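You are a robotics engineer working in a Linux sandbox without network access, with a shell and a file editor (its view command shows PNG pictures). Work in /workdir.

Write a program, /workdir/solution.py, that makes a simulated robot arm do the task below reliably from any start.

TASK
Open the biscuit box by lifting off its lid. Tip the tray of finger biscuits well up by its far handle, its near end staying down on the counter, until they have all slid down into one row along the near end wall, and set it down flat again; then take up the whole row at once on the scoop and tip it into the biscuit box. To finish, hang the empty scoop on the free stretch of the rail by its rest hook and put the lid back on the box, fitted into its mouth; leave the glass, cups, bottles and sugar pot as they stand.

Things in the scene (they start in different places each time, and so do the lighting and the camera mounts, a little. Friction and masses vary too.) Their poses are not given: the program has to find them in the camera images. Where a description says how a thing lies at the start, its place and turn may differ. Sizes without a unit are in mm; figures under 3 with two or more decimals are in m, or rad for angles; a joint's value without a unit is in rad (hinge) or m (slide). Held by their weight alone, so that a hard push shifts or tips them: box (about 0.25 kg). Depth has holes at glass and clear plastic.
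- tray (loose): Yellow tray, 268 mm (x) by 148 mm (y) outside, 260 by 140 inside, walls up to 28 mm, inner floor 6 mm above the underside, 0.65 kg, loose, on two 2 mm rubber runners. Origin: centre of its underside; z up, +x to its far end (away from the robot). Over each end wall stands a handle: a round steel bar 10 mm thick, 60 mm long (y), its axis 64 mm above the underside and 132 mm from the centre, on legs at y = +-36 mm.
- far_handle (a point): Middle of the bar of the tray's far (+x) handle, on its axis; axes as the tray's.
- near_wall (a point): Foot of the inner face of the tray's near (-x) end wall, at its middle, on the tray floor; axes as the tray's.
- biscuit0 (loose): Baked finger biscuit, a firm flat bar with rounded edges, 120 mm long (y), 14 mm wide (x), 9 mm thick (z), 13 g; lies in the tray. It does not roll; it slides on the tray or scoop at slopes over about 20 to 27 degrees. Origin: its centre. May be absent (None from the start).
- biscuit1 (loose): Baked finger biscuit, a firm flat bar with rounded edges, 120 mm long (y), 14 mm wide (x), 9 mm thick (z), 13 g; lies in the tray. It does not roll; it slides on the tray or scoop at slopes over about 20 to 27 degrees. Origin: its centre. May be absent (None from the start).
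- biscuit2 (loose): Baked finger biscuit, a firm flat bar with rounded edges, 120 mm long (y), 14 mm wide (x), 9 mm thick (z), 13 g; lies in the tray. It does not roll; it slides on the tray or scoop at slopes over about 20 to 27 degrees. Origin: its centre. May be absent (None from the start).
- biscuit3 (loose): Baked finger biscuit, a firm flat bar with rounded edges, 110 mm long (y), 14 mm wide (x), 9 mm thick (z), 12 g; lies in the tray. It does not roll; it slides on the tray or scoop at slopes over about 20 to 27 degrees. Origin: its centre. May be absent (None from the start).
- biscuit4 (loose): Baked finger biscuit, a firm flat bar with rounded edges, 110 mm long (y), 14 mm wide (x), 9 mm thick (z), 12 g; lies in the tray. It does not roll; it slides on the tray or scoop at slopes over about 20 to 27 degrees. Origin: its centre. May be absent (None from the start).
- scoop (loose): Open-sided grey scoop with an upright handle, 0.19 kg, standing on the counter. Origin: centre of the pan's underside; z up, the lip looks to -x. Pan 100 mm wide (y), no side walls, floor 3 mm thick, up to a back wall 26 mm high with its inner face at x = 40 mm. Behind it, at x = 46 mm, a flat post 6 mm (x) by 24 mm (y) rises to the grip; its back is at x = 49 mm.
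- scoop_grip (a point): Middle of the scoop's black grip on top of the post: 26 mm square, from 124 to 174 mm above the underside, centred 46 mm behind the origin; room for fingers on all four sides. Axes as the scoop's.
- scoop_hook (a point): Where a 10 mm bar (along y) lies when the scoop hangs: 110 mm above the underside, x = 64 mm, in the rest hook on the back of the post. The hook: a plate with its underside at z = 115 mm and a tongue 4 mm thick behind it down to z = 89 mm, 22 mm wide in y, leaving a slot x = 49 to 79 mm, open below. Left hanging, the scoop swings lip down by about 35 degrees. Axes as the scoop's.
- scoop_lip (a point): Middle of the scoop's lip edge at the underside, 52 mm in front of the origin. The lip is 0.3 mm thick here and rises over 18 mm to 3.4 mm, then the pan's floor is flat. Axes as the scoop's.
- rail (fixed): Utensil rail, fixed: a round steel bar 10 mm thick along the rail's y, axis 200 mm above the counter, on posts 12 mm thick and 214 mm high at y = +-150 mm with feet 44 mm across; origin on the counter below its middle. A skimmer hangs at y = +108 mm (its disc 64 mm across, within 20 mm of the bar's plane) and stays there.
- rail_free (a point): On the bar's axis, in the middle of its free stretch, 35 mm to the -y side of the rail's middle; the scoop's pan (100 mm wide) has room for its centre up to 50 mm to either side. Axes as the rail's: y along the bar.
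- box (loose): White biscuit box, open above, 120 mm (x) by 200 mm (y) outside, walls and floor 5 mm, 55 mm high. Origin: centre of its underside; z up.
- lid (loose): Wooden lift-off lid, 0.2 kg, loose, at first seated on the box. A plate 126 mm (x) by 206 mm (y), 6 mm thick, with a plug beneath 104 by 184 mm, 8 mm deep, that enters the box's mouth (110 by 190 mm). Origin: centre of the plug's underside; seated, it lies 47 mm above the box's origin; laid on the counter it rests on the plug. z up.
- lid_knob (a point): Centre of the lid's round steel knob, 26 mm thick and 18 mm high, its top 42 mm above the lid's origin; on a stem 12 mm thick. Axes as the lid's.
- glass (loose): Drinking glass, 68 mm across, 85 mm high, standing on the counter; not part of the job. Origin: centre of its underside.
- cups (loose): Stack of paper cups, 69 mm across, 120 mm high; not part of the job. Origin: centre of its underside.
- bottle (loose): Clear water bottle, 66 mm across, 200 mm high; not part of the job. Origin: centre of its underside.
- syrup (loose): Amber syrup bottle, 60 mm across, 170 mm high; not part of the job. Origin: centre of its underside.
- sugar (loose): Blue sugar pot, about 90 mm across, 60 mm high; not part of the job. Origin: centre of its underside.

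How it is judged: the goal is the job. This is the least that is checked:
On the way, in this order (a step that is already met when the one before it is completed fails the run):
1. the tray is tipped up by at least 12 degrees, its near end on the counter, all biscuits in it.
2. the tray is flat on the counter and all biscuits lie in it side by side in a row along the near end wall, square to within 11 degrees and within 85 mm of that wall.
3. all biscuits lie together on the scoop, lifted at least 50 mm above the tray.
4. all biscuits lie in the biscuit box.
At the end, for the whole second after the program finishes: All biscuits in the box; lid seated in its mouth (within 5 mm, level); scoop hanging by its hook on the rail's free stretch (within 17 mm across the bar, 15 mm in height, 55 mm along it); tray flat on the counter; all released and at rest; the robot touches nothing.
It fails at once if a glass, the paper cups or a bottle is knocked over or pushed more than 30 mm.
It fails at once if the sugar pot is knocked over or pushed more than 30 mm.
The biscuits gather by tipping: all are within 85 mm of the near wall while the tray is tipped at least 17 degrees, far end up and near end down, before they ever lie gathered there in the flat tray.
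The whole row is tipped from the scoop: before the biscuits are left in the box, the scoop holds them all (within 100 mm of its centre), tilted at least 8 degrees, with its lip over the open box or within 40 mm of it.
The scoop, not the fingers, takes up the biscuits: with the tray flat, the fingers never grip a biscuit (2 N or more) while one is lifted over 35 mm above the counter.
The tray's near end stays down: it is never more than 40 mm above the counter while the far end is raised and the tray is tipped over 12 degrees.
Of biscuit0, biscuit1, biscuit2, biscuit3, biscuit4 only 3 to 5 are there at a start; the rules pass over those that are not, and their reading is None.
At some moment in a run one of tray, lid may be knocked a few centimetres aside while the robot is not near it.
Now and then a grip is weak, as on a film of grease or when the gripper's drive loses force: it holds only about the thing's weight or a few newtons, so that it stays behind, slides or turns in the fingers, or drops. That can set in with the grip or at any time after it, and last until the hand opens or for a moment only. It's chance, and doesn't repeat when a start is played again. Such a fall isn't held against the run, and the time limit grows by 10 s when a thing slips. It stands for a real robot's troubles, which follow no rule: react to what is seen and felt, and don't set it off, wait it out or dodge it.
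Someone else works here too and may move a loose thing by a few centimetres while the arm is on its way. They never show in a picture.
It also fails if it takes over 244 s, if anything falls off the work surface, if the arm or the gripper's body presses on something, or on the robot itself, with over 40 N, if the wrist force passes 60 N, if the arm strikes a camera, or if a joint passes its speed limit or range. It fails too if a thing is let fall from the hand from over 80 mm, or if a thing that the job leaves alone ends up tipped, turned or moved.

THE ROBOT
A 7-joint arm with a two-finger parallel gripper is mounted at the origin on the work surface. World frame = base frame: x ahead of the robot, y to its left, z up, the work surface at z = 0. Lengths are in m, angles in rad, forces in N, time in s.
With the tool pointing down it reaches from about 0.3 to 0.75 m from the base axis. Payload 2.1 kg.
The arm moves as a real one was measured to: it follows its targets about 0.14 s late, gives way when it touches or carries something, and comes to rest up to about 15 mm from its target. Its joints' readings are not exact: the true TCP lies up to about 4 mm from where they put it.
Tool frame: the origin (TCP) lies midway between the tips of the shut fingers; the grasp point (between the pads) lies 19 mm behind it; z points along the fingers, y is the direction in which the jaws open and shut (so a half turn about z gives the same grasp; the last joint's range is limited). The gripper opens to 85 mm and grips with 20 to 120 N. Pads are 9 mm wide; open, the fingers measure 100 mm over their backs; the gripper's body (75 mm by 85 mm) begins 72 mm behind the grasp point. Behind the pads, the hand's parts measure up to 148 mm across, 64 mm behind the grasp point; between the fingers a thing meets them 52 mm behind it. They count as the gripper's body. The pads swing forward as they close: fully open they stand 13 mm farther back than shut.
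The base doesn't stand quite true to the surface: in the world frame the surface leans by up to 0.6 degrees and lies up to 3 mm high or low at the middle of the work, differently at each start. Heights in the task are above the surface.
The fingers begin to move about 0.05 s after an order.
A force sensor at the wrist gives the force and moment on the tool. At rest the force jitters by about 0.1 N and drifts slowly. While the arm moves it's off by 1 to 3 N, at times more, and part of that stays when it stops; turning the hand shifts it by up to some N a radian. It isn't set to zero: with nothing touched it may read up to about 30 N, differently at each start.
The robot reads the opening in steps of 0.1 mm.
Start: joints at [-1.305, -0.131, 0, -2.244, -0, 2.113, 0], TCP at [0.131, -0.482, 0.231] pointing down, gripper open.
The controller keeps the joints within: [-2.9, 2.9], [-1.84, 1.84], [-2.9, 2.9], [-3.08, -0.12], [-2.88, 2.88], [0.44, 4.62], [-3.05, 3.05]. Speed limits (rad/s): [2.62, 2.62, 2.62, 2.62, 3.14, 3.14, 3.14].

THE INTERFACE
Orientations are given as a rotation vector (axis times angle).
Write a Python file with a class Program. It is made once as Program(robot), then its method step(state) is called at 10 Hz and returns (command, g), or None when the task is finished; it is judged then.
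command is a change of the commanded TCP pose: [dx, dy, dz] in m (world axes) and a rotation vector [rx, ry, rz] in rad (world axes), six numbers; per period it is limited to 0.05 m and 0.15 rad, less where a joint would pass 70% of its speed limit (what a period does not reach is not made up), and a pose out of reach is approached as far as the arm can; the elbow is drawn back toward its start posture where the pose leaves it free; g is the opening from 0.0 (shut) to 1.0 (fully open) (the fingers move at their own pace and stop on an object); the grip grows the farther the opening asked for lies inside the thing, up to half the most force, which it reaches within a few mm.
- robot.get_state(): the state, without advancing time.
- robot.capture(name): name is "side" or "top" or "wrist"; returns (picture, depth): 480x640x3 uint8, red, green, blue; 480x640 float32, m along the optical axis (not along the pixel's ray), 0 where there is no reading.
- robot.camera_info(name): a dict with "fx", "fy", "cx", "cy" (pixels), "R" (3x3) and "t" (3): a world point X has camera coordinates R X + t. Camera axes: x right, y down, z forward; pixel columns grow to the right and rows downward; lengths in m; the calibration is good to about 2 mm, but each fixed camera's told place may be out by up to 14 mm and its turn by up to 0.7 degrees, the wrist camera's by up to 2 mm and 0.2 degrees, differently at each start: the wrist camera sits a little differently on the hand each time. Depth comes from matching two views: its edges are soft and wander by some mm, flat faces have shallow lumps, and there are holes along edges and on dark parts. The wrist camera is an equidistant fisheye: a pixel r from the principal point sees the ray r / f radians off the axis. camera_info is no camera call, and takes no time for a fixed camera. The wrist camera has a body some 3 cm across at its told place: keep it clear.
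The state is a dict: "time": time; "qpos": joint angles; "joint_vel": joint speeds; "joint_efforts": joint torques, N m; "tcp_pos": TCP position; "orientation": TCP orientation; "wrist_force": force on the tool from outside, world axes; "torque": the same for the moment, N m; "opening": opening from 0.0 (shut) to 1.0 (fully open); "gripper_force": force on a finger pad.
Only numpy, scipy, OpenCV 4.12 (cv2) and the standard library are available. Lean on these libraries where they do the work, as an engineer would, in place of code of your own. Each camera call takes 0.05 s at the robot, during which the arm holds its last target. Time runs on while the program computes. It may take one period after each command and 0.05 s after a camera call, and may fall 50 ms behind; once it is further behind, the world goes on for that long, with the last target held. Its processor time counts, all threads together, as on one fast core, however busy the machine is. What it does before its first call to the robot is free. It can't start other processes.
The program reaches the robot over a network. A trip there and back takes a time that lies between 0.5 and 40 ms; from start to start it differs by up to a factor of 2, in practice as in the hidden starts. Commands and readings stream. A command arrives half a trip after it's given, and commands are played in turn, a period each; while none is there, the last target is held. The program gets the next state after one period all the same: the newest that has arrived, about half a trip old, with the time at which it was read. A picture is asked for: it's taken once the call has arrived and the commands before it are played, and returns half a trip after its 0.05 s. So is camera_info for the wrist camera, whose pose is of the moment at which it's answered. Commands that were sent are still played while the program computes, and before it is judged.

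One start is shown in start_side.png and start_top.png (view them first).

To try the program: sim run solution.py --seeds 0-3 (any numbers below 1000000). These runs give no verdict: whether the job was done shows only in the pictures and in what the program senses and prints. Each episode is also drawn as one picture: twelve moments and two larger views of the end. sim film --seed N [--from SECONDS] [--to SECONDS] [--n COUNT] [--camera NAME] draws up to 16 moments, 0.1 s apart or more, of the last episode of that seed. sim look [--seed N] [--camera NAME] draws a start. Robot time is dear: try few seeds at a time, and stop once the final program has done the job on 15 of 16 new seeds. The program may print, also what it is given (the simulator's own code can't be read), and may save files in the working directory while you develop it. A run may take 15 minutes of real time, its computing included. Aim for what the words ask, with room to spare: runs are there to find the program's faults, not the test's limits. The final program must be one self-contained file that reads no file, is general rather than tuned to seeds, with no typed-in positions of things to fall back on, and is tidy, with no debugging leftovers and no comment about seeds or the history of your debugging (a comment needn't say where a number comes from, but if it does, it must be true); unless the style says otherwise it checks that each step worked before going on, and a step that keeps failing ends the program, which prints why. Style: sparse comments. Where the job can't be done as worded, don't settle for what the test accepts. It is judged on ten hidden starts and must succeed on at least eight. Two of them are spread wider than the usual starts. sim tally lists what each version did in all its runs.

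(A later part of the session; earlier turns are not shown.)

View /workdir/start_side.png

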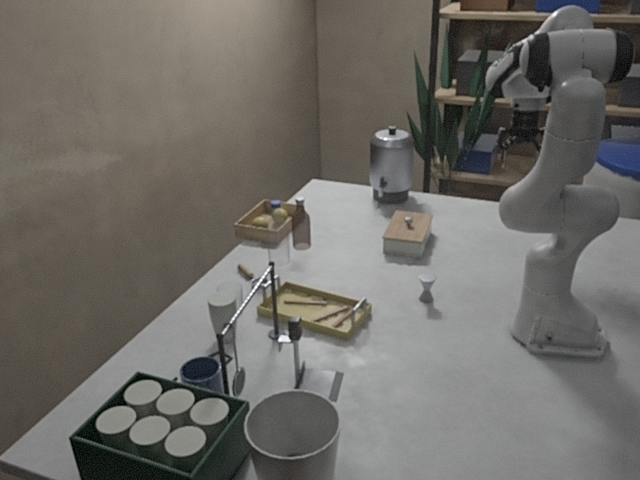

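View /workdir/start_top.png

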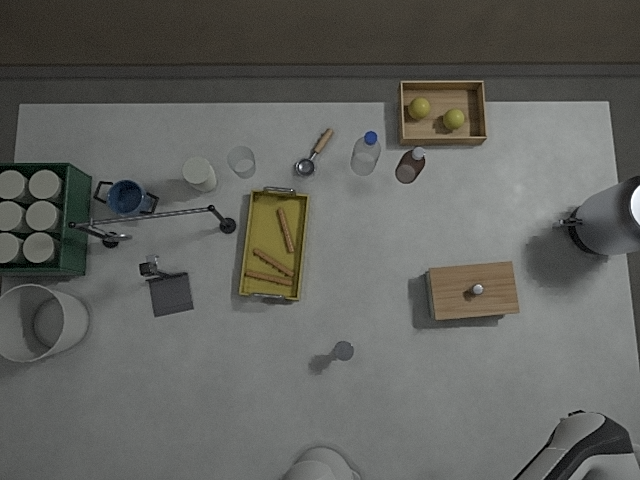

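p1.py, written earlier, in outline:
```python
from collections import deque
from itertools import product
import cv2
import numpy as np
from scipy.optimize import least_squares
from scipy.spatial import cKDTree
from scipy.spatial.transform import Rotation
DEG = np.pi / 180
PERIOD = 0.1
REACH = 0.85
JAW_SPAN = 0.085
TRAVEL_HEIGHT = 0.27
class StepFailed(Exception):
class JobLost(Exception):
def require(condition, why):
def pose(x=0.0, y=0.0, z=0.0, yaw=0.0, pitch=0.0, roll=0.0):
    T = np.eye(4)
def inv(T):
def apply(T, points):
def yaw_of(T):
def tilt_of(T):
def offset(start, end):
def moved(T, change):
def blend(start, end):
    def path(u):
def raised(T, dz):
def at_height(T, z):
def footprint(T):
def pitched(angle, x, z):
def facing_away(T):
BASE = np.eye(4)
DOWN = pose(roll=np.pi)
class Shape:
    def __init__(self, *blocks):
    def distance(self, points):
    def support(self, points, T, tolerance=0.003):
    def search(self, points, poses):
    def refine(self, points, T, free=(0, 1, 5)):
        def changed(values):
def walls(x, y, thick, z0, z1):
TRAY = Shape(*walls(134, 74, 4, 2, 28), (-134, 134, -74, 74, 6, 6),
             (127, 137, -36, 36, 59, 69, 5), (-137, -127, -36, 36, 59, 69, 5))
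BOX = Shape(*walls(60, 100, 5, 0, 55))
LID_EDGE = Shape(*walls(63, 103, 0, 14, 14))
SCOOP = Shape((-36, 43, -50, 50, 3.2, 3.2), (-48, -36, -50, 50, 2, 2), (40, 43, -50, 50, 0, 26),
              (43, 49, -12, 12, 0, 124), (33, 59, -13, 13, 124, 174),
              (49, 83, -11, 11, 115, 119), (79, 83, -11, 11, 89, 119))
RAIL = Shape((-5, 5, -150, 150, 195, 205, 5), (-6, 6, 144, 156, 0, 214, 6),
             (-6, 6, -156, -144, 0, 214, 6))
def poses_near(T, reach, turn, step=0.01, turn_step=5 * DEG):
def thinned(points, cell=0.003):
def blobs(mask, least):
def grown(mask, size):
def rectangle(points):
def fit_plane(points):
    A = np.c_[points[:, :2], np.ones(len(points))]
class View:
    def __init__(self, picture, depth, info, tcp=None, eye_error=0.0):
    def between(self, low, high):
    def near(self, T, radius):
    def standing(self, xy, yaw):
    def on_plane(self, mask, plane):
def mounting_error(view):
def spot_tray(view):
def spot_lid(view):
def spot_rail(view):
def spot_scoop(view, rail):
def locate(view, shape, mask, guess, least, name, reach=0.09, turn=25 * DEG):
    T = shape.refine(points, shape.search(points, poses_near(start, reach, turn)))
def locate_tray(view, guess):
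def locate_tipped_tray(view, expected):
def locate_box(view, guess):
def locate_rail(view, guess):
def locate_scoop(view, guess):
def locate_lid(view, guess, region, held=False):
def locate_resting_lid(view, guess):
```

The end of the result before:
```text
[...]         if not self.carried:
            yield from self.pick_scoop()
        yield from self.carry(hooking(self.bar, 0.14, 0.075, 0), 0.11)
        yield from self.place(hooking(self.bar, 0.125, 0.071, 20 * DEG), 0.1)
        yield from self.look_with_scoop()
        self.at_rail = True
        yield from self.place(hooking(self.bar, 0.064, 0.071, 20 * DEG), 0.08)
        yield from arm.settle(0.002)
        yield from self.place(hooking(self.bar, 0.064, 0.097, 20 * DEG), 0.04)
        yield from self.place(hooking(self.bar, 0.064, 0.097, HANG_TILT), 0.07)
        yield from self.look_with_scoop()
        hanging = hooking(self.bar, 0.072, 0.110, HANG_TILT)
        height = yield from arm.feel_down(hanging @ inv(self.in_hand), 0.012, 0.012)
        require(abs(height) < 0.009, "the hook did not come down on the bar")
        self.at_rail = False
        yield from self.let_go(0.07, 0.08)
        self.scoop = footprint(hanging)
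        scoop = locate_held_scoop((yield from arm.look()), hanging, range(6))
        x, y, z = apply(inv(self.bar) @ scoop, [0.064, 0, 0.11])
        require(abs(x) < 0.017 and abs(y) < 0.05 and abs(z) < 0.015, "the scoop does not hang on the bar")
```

```bash
cd /workdir && cat lg.py; grep -n "close_box\|feel_down\|wiggle\|##" d/run_38.txt | tail -30; python3 - <<'E'
import pickle,numpy as np
np.set_printoptions(precision=3,suppress=True,linewidth=200)
D=pickle.load(open('d/run_38.pkl','rb'))
ev=[e for e in D['ev'] if 'wiggle' in e]
t0=float(ev[0].split()[0])
for st,T,_,z,j in D['log']:
    if t0-1.5<st['time']<t0+3: print(round(st['time'],1),np.array(st['tcp_pos'])*1e3,T[:3,3]*1e3,np.array(st['wrist_force'])-z,np.array(st['torque']))
E
```

```bash
cd /workdir && grep -n "lid\|##" d/run_13.txt | cut -c1-150; grep -n "lid\|##" d/run_34.txt | cut -c1-150 | head -20; cat caps.py
```

```text
import pickle,sys
from p1 import *
np.set_printoptions(precision=1,suppress=True,linewidth=220,floatmode='fixed')
L=pickle.load(open(f'd/run_{sys.argv[1]}.pkl','rb'))['log']; a,b=map(float,sys.argv[2:4]); k=int(sys.argv[4]) if len(sys.argv)>4 else 1
K=np.array([1e3]*3+[1/DEG]*3)
for i,(st,T,bias,z,j) in enumerate(L):
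  if a<=st['time']<=b and i%k==0:
    P=moved(BASE,np.r_[st['tcp_pos'],st['orientation']]); e=(.4*offset(P,L[i-2][1])+.6*offset(P,L[i-3][1]))*K
    print('%.1f'%st['time'],st['tcp_pos']*1e3,'e',e,'F',st['wrist_force']-z,'M',st['torque']*10,'w%.1f g%.0f'%(st['opening']*85,st['gripper_force']),'q',st['qpos'],'v%.1f'%abs(st['joint_vel']).max())
15:13.8    feel_down 2.6 w 22.6 63 F [-1.2  0.8  5.6] err [-2.5  1.4  0.   0.1  0.3 -0. ]
39:49.9    feel_down 1.1 w 8.1 24 F [-6.8  0.4  5.5] err [ 1.7 -0.6  0.  -0.1 -0.2  0. ]
68:74.2    feel_down -1.9 w 24.6 59 F [ 0.3 -0.7  4.1] err [-2.9  0.5  0.   0.1  0.1  0.1]
92:109.5    feel_down -0.7 w 24.5 61 F [-2.2 -0.   2. ] err [-1.3 -1.2  0.  -0.1  0.3 -0. ]
94:111.9 > close_box []
102:122.1 ## close_box, try 1: the grip has gone weak
106:123.0 ## close_box, try 2: the thing slipped out of the fingers
108:124.7 > close_box []
117:138.6    feel_down 7.7 w 22.8 62 F [-0.1  0.1  2. ] err [ 0.3 -0.5  0.  -0.1  0.1 -0.1]
118:138.6 > wiggle_in [array([ 568.9, -269.8,   71. ,  -10.5,   -0.5, -180. ])]
120:147.3 ## close_box, try 3: the lid is not seated in the box's mouth
122:148.9 > close_box []
131:161.6    feel_down 7.7 w 22.8 62 F [-0.4  0.1  2.2] err [ 0.3 -0.3  0.   0.   0.1 -0. ]
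132:161.6 > wiggle_in [array([ 568.2, -272.6,   71.3,  -10.6,   -0.4, -180. ])]
134:170.3 ## close_box, try 4: the lid is not seated in the box's mouth
135:170.3 ## Giving up: close_box keeps failing.
137.1 [ 571.113 -270.94    92.814] [ 568.922 -269.834   81.023] [ 0.555 -0.054 -0.201] [ 0.209 -0.508 -0.413]
137.2 [ 571.262 -270.975   91.526] [ 568.922 -269.834   79.523] [ 0.673 -0.209 -0.057] [ 0.189 -0.499 -0.42 ]
137.3 [ 571.381 -271.025   90.204] [ 568.922 -269.834   78.023] [ 0.565 -0.214  0.008] [ 0.2   -0.495 -0.41 ]
137.4 [ 571.488 -271.065   88.879] [ 568.922 -269.834   76.523] [ 0.336 -0.273  0.181] [ 0.195 -0.496 -0.414]
137.5 [ 571.412 -271.026   87.47 ] [ 568.922 -269.834   75.023] [ 0.609 -0.38  -0.362] [ 0.193 -0.498 -0.417]
137.6 [ 570.936 -270.8     85.914] [ 568.922 -269.834   75.023] [ 0.559 -0.405 -0.161] [ 0.193 -0.507 -0.412]
137.7 [ 570.181 -270.43    84.41 ] [ 568.922 -269.834   75.023] [ 0.369 -0.215 -0.284] [ 0.203 -0.501 -0.41 ]
137.8 [ 569.477 -270.097   83.346] [ 568.922 -269.834   73.523] [ 0.25  -0.314 -0.439] [ 0.197 -0.488 -0.419]
137.9 [ 569.119 -269.923   82.741] [ 568.922 -269.834   72.023] [ 0.557 -0.156 -0.165] [ 0.204 -0.495 -0.432]
138.0 [ 568.905 -269.813   82.154] [ 568.922 -269.834   70.523] [ 0.476 -0.102 -0.248] [ 0.193 -0.497 -0.42 ]
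138.1 [ 568.587 -269.653   81.356] [ 568.922 -269.834   69.023] [ 0.501 -0.188  0.049] [ 0.188 -0.483 -0.417]
138.2 [ 568.302 -269.445   80.278] [ 568.922 -269.834   67.523] [ 0.787 -0.09  -0.208] [ 0.199 -0.491 -0.417]
138.3 [ 568.214 -269.249   78.929] [ 568.922 -269.834   66.023] [0.41  0.164 0.677] [ 0.199 -0.448 -0.417]
138.4 [ 568.395 -269.224   78.683] [ 568.922 -269.834   66.023] [-0.31   0.234  2.783] [ 0.108 -0.224 -0.45 ]
138.5 [ 568.584 -269.298   78.749] [ 568.922 -269.834   66.023] [-0.026  0.124  2.107] [ 0.172 -0.302 -0.444]
138.6 [ 568.584 -269.299   78.748] [ 570.922 -269.834   78.629] [-0.075  0.116  2.021] [ 0.168 -0.285 -0.445]
138.7 [ 568.594 -269.277   78.748] [ 570.899 -269.112   78.468] [ 0.07  -0.237  1.86 ] [ 0.086 -0.317 -0.445]
138.8 [ 568.661 -269.203   78.738] [ 570.612 -268.41    78.346] [ 0.247 -0.566  2.009] [-0.006 -0.331 -0.437]
138.9 [ 568.846 -268.982   78.731] [ 570.074 -267.826   78.196] [ 0.257 -0.674  1.902] [-0.032 -0.356 -0.439]
139.0 [ 569.091 -268.572   78.71 ] [ 569.333 -267.449   78.083] [-0.04  -0.75   2.047] [-0.045 -0.39  -0.432]
139.1 [ 569.29  -267.97    78.486] [ 568.472 -267.349   77.759] [ 0.128 -0.711  1.202] [ 0.002 -0.458 -0.421]
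139.2 [ 569.596 -267.296   77.841] [ 567.594 -267.564   77.737] [-0.164 -0.516  2.414] [-0.041 -0.442 -0.44 ]
139.3 [ 569.818 -267.131   77.875] [ 566.815 -268.09    77.722] [ 0.032 -0.582  2.44 ] [ 0.013 -0.484 -0.413]
139.4 [ 569.818 -267.137   77.876] [ 566.246 -268.883   77.697] [ 0.22  -0.357  2.398] [ 0.042 -0.5   -0.407]
139.5 [ 569.816 -267.146   77.88 ] [ 565.977 -269.859   77.619] [ 0.302 -0.313  2.187] [ 0.098 -0.554 -0.402]
139.6 [ 569.795 -267.186   77.877] [ 566.066 -270.904   77.565] [0.508 0.356 2.287] [ 0.248 -0.606 -0.391]
139.7 [ 569.716 -267.353   77.876] [ 566.526 -271.887   77.45 ] [0.905 0.492 2.039] [ 0.273 -0.679 -0.378]
139.8 [ 569.384 -268.058   77.875] [ 567.324 -272.675   77.301] [0.972 0.713 1.902] [ 0.32  -0.708 -0.37 ]
139.9 [ 568.94  -269.001   77.874] [ 568.378 -273.155   77.151] [0.969 0.901 1.902] [ 0.496 -0.782 -0.405]
140.0 [ 568.574 -269.768   77.871] [ 569.569 -273.243   77.043] [1.178 0.934 2.066] [ 0.504 -0.782 -0.41 ]
140.1 [ 568.242 -270.466   77.868] [ 570.752 -272.905   76.961] [1.318 1.004 2.176] [ 0.531 -0.79  -0.417]
140.2 [ 568.019 -270.936   77.868] [ 571.776 -272.157   76.953] [1.255 0.888 2.468] [ 0.558 -0.788 -0.412]
140.3 [ 567.971 -271.033   77.862] [ 572.499 -271.072   76.985] [1.073 0.817 2.626] [ 0.527 -0.755 -0.424]
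140.4 [ 567.988 -271.046   77.855] [ 572.811 -269.769   77.111] [0.483 1.237 3.006] [ 0.604 -0.603 -0.404]
140.5 [ 568.073 -271.082   77.867] [ 572.651 -268.401   77.249] [-0.31   1.072  3.052] [ 0.534 -0.404 -0.42 ]
140.6 [ 568.419 -271.247   77.868] [ 572.013 -267.14    77.415] [-0.336  0.876  3.162] [ 0.475 -0.386 -0.437]
140.7 [ 568.885 -271.456   77.874] [ 570.952 -266.152   77.551] [-0.466  0.612  3.045] [ 0.473 -0.368 -0.417]
140.8 [ 569.438 -271.506   77.946] [ 569.583 -265.575   77.639] [-0.013 -0.078  2.85 ] [ 0.263 -0.4   -0.423]
140.9 [ 570.03  -271.357   77.902] [ 568.062 -265.504   77.71 ] [-0.018 -0.685  2.783] [ 0.112 -0.435 -0.436]
141.0 [ 570.342 -270.866   77.879] [ 566.575 -265.971   77.795] [ 0.251 -0.674  2.84 ] [ 0.02  -0.535 -0.442]
141.1 [ 570.667 -270.18    77.878] [ 565.31  -266.945   77.832] [ 0.354 -0.901  2.651] [ 0.028 -0.534 -0.441]
141.2 [ 570.96  -269.56    77.878] [ 564.439 -268.325   77.863] [-0.105 -0.676  2.621] [ 0.024 -0.531 -0.451]
141.3 [ 571.045 -269.354   77.873] [ 564.088 -269.956   77.86 ] [ 0.192 -0.65   2.491] [ 0.073 -0.596 -0.439]
141.4 [ 571.034 -269.348   77.87 ] [ 564.325 -271.644   77.824] [ 0.392 -0.741  2.354] [ 0.036 -0.647 -0.434]
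141.5 [ 571.024 -269.341   77.869] [ 565.146 -273.18    77.769] [ 0.687 -0.669  2.282] [ 0.012 -0.701 -0.444]
```

```text
5:0.1 c0 spot_lid [639.1 325.   13.2  -5.1  -0.2   0.4]
8:1.0 > pick_lid []
9:5.7 c2 locate_lid [613.  312.1  49.6  -4.2   0.8   0.5]
10:7.2 c3 locate_lid [613.4 310.4  50.   -4.1   0.7   0.4]
13:12.2 > park_lid []
16:18.4 c4 locate_lid [421.5 353.1   2.9  -5.2   0.8   0.4]
69:72.7 ## transfer, try 1: the grip has gone weak
112:119.2 > pick_lid []
113:122.9 c25 locate_lid [420.6 353.2   2.2  -5.1   0.8   0.1]
114:124.9 c26 locate_lid [420.3 333.5   2.9  -5.    0.7   0.2]
115:127.0 ## close_box, try 1: the fingers landed on something
118:128.6 > pick_lid []
119:129.9 c27 locate_lid [423.8 356.4   2.8  -5.8   0.8   0.2]
120:131.9 c28 locate_lid [423.7 337.9   3.1  -5.7   0.7   0.3]
124:140.0 c29 locate_lid [670.7 319.5 150.9 -15.8   0.5   0.2]
127:147.2 c30 locate_lid [620.9 321.5  49.3  -9.8   0.8   0.4]
128:147.2 ## The biscuits are in the closed box and the scoop hangs on the rail.
5:0.1 c0 spot_lid [435.6 302.4  -8.8   0.5  -0.2  -0.3]
8:1.0 > pick_lid []
9:5.4 c2 locate_lid [433.4 304.6  45.9   0.4   0.5   0.5]
10:7.3 ## open_box, try 1: the lid's outline does not fit
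13:9.1 > pick_lid []
14:10.7 c4 locate_lid [432.9 304.7  45.8   0.4   0.5   0.5]
15:12.7 c5 locate_lid [434.5 303.3  45.8   0.3   0.4   0.4]
18:15.8 > park_lid []
21:21.9 c6 locate_lid [219.4 313.5  -0.8   0.7   0.5   0.3]
80:78.7 ## transfer, try 1: the grip has gone weak
84:79.5 ## transfer, try 2: the thing slipped out of the fingers
117:109.6 > pick_lid []
118:113.1 c26 locate_lid [218.3 316.2  -0.9   0.7   0.6   0.5]
119:115.2 c27 locate_lid [220.8 312.6  -0.6   0.6   0.4   0.3]
123:123.3 c28 locate_lid [485.6 307.9 100.6   0.3   0.1  -0.1]
126:130.2 c29 locate_lid [433.7 305.4  46.1   0.4   0.4   0.4]
127:130.2 ## The biscuits are in the closed box and the scoop hangs on the rail.
import pickle,sys,cv2,numpy as np
I=[]
for a in sys.argv[1:]:
    s,_,ix=a.partition(':'); C=pickle.load(open(f'd/run_{s}.pkl','rb'))['caps']
    for i in (map(int,ix.split(',')) if ix else range(len(C))):
        im=C[i][0][...,::-1].copy(); im=np.clip(im*1.3,0,255).astype('u1'); cv2.putText(im,f's{s} c{i} t{C[i][4]}',(5,28),0,1,(0,0,255),2); I.append(im)
w=3 if len(I)<=6 else 4 if len(I)<=16 else 6
while len(I)%w: I.append(I[0]*0)
M=np.vstack([np.hstack(I[i:i+w]) for i in range(0,len(I),w)]); k=min(1,1800/M.shape[1])
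cv2.imwrite('m.png',cv2.resize(M,None,fx=k,fy=k,interpolation=cv2.INTER_AREA))
```

```bash
cd /workdir && python3 caps.py 13:25,26,28 34:2,3,5 && cat > t1.py <<'E'
import pickle
from p1 import *
ims=[]
for s,i in ((13,25),(13,26),(13,28),(34,2),(34,3),(34,5)):
    c=pickle.load(open(f'd/run_{s}.pkl','rb'))['caps'][i]
    v=View(c[0],np.float32(c[1]/2e4),c[2],c[3],c[5])
    h=cv2.applyColorMap(np.uint8(np.clip((v.hue-0.3)/0.7,0,1)*255),cv2.COLORMAP_JET); h[~v.warm]=0
    ims.append(h)
m=cv2.imread('m.png'); M=np.vstack([np.hstack(ims[:3]),np.hstack(ims[3:])]); M=cv2.resize(M,(m.shape[1],m.shape[0]))
cv2.imwrite('m.png',cv2.resize(np.vstack([m,M]),None,fx=.75,fy=.75))
E
python3 t1.py
```

View /workdir/m.png

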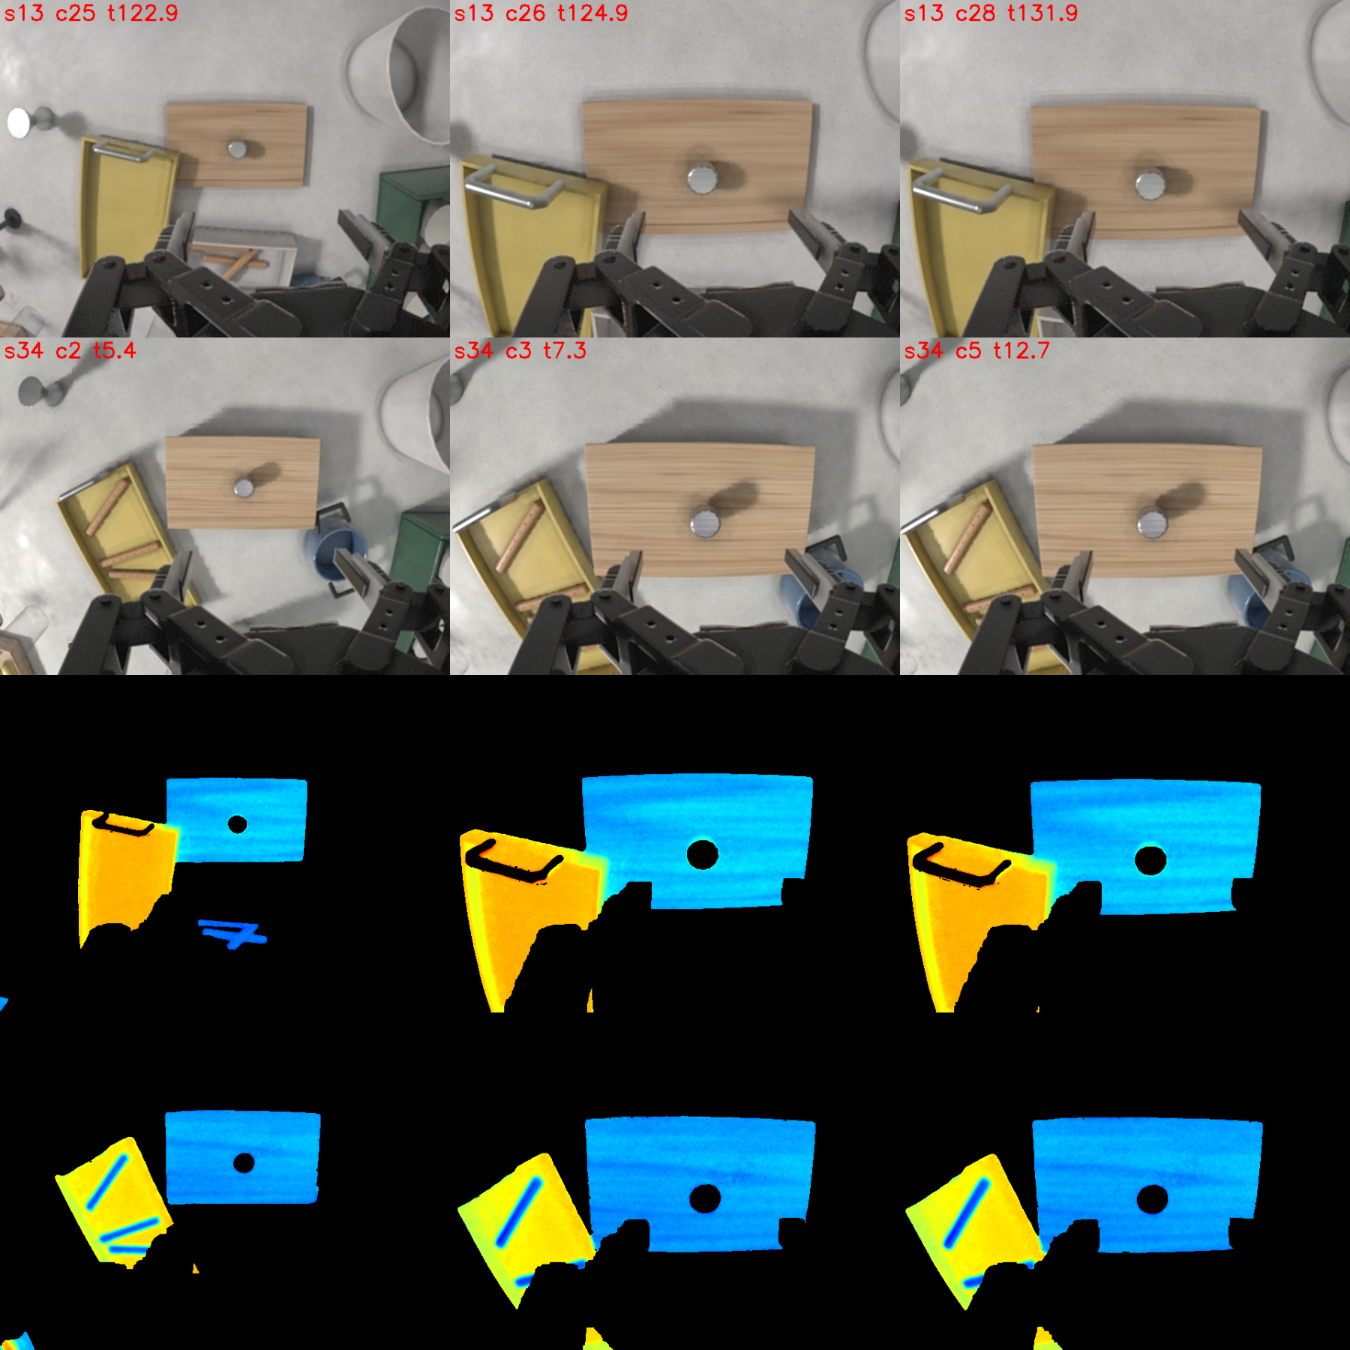

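```bash
cd /workdir && ls d/snap_* | head -2; cat > t1.py <<'E'
import pickle,glob,re
from p1 import *
np.set_printoptions(precision=2,suppress=True,linewidth=200)
D=pickle.load(open(sorted(glob.glob('d/snap_*.pkl'))[0],'rb')); print(type(D), len(D), [type(x) for x in (D if not isinstance(D,dict) else D.values())], D.keys() if isinstance(D,dict) else '')
for f in sorted(glob.glob('d/run_*.pkl')):
    D=pickle.load(open(f,'rb')); out=[]
    for e in D['ev']:
        m=re.match(r'\S+ c(\d+) (locate_lid|locate_tray|spot_lid|spot_tray) \[(.*)\]',e)
        if not m or int(m[1])>=len(D['caps']): continue
        c=D['caps'][int(m[1])]
        if len(c)<6: c=list(c)+[0.]
        v=View(c[0],np.float32(c[1]/2e4),c[2],c[3],c[5]); p=np.array(m[3].split(),float)
        T=pose(*p[:3]/1e3,p[3]*DEG); L=apply(inv(T),v.points)
        if 'lid' in m[2]:
            k=v.warm&(np.abs(L[...,:2])<[.05,.09]).all(2); out.append((m[2],np.percentile(v.hue[k],97)))
        else:
            k=v.warm&(np.abs(L[...,:2])<[.134,.074]).all(2); out.append((m[2],np.percentile(v.hue[k],35)))
    print(f,{n:round(float((max if 'lid' in n else min)(h for k,h in out if k==n)),2) for n in sorted({k for k,_ in out})})
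E
python3 t1.py
```

```text
d/snap_1799224228473473262.pkl
d/snap_1799224228617359695.pkl
<class 'list'> 2 [<class 'tuple'>, <class 'tuple'>] 
Traceback (most recent call last):
  File "/workdir/t1.py", line 12, in <module>
    v=View(c[0],np.float32(c[1]/2e4),c[2],c[3],c[5]); p=np.array(m[3].split(),float)
  File "/workdir/p1.py", line 246, in __init__
    require(counter.sum() > 3000, "the counter is not in view")
    ~~~~~~~^^^^^^^^^^^^^^^^^^^^^^^^^^^^^^^^^^^^^^^^^^^^^^^^^^^^
  File "/workdir/p1.py", line 29, in require
    raise StepFailed(why)
p1.StepFailed: the counter is not in view
```

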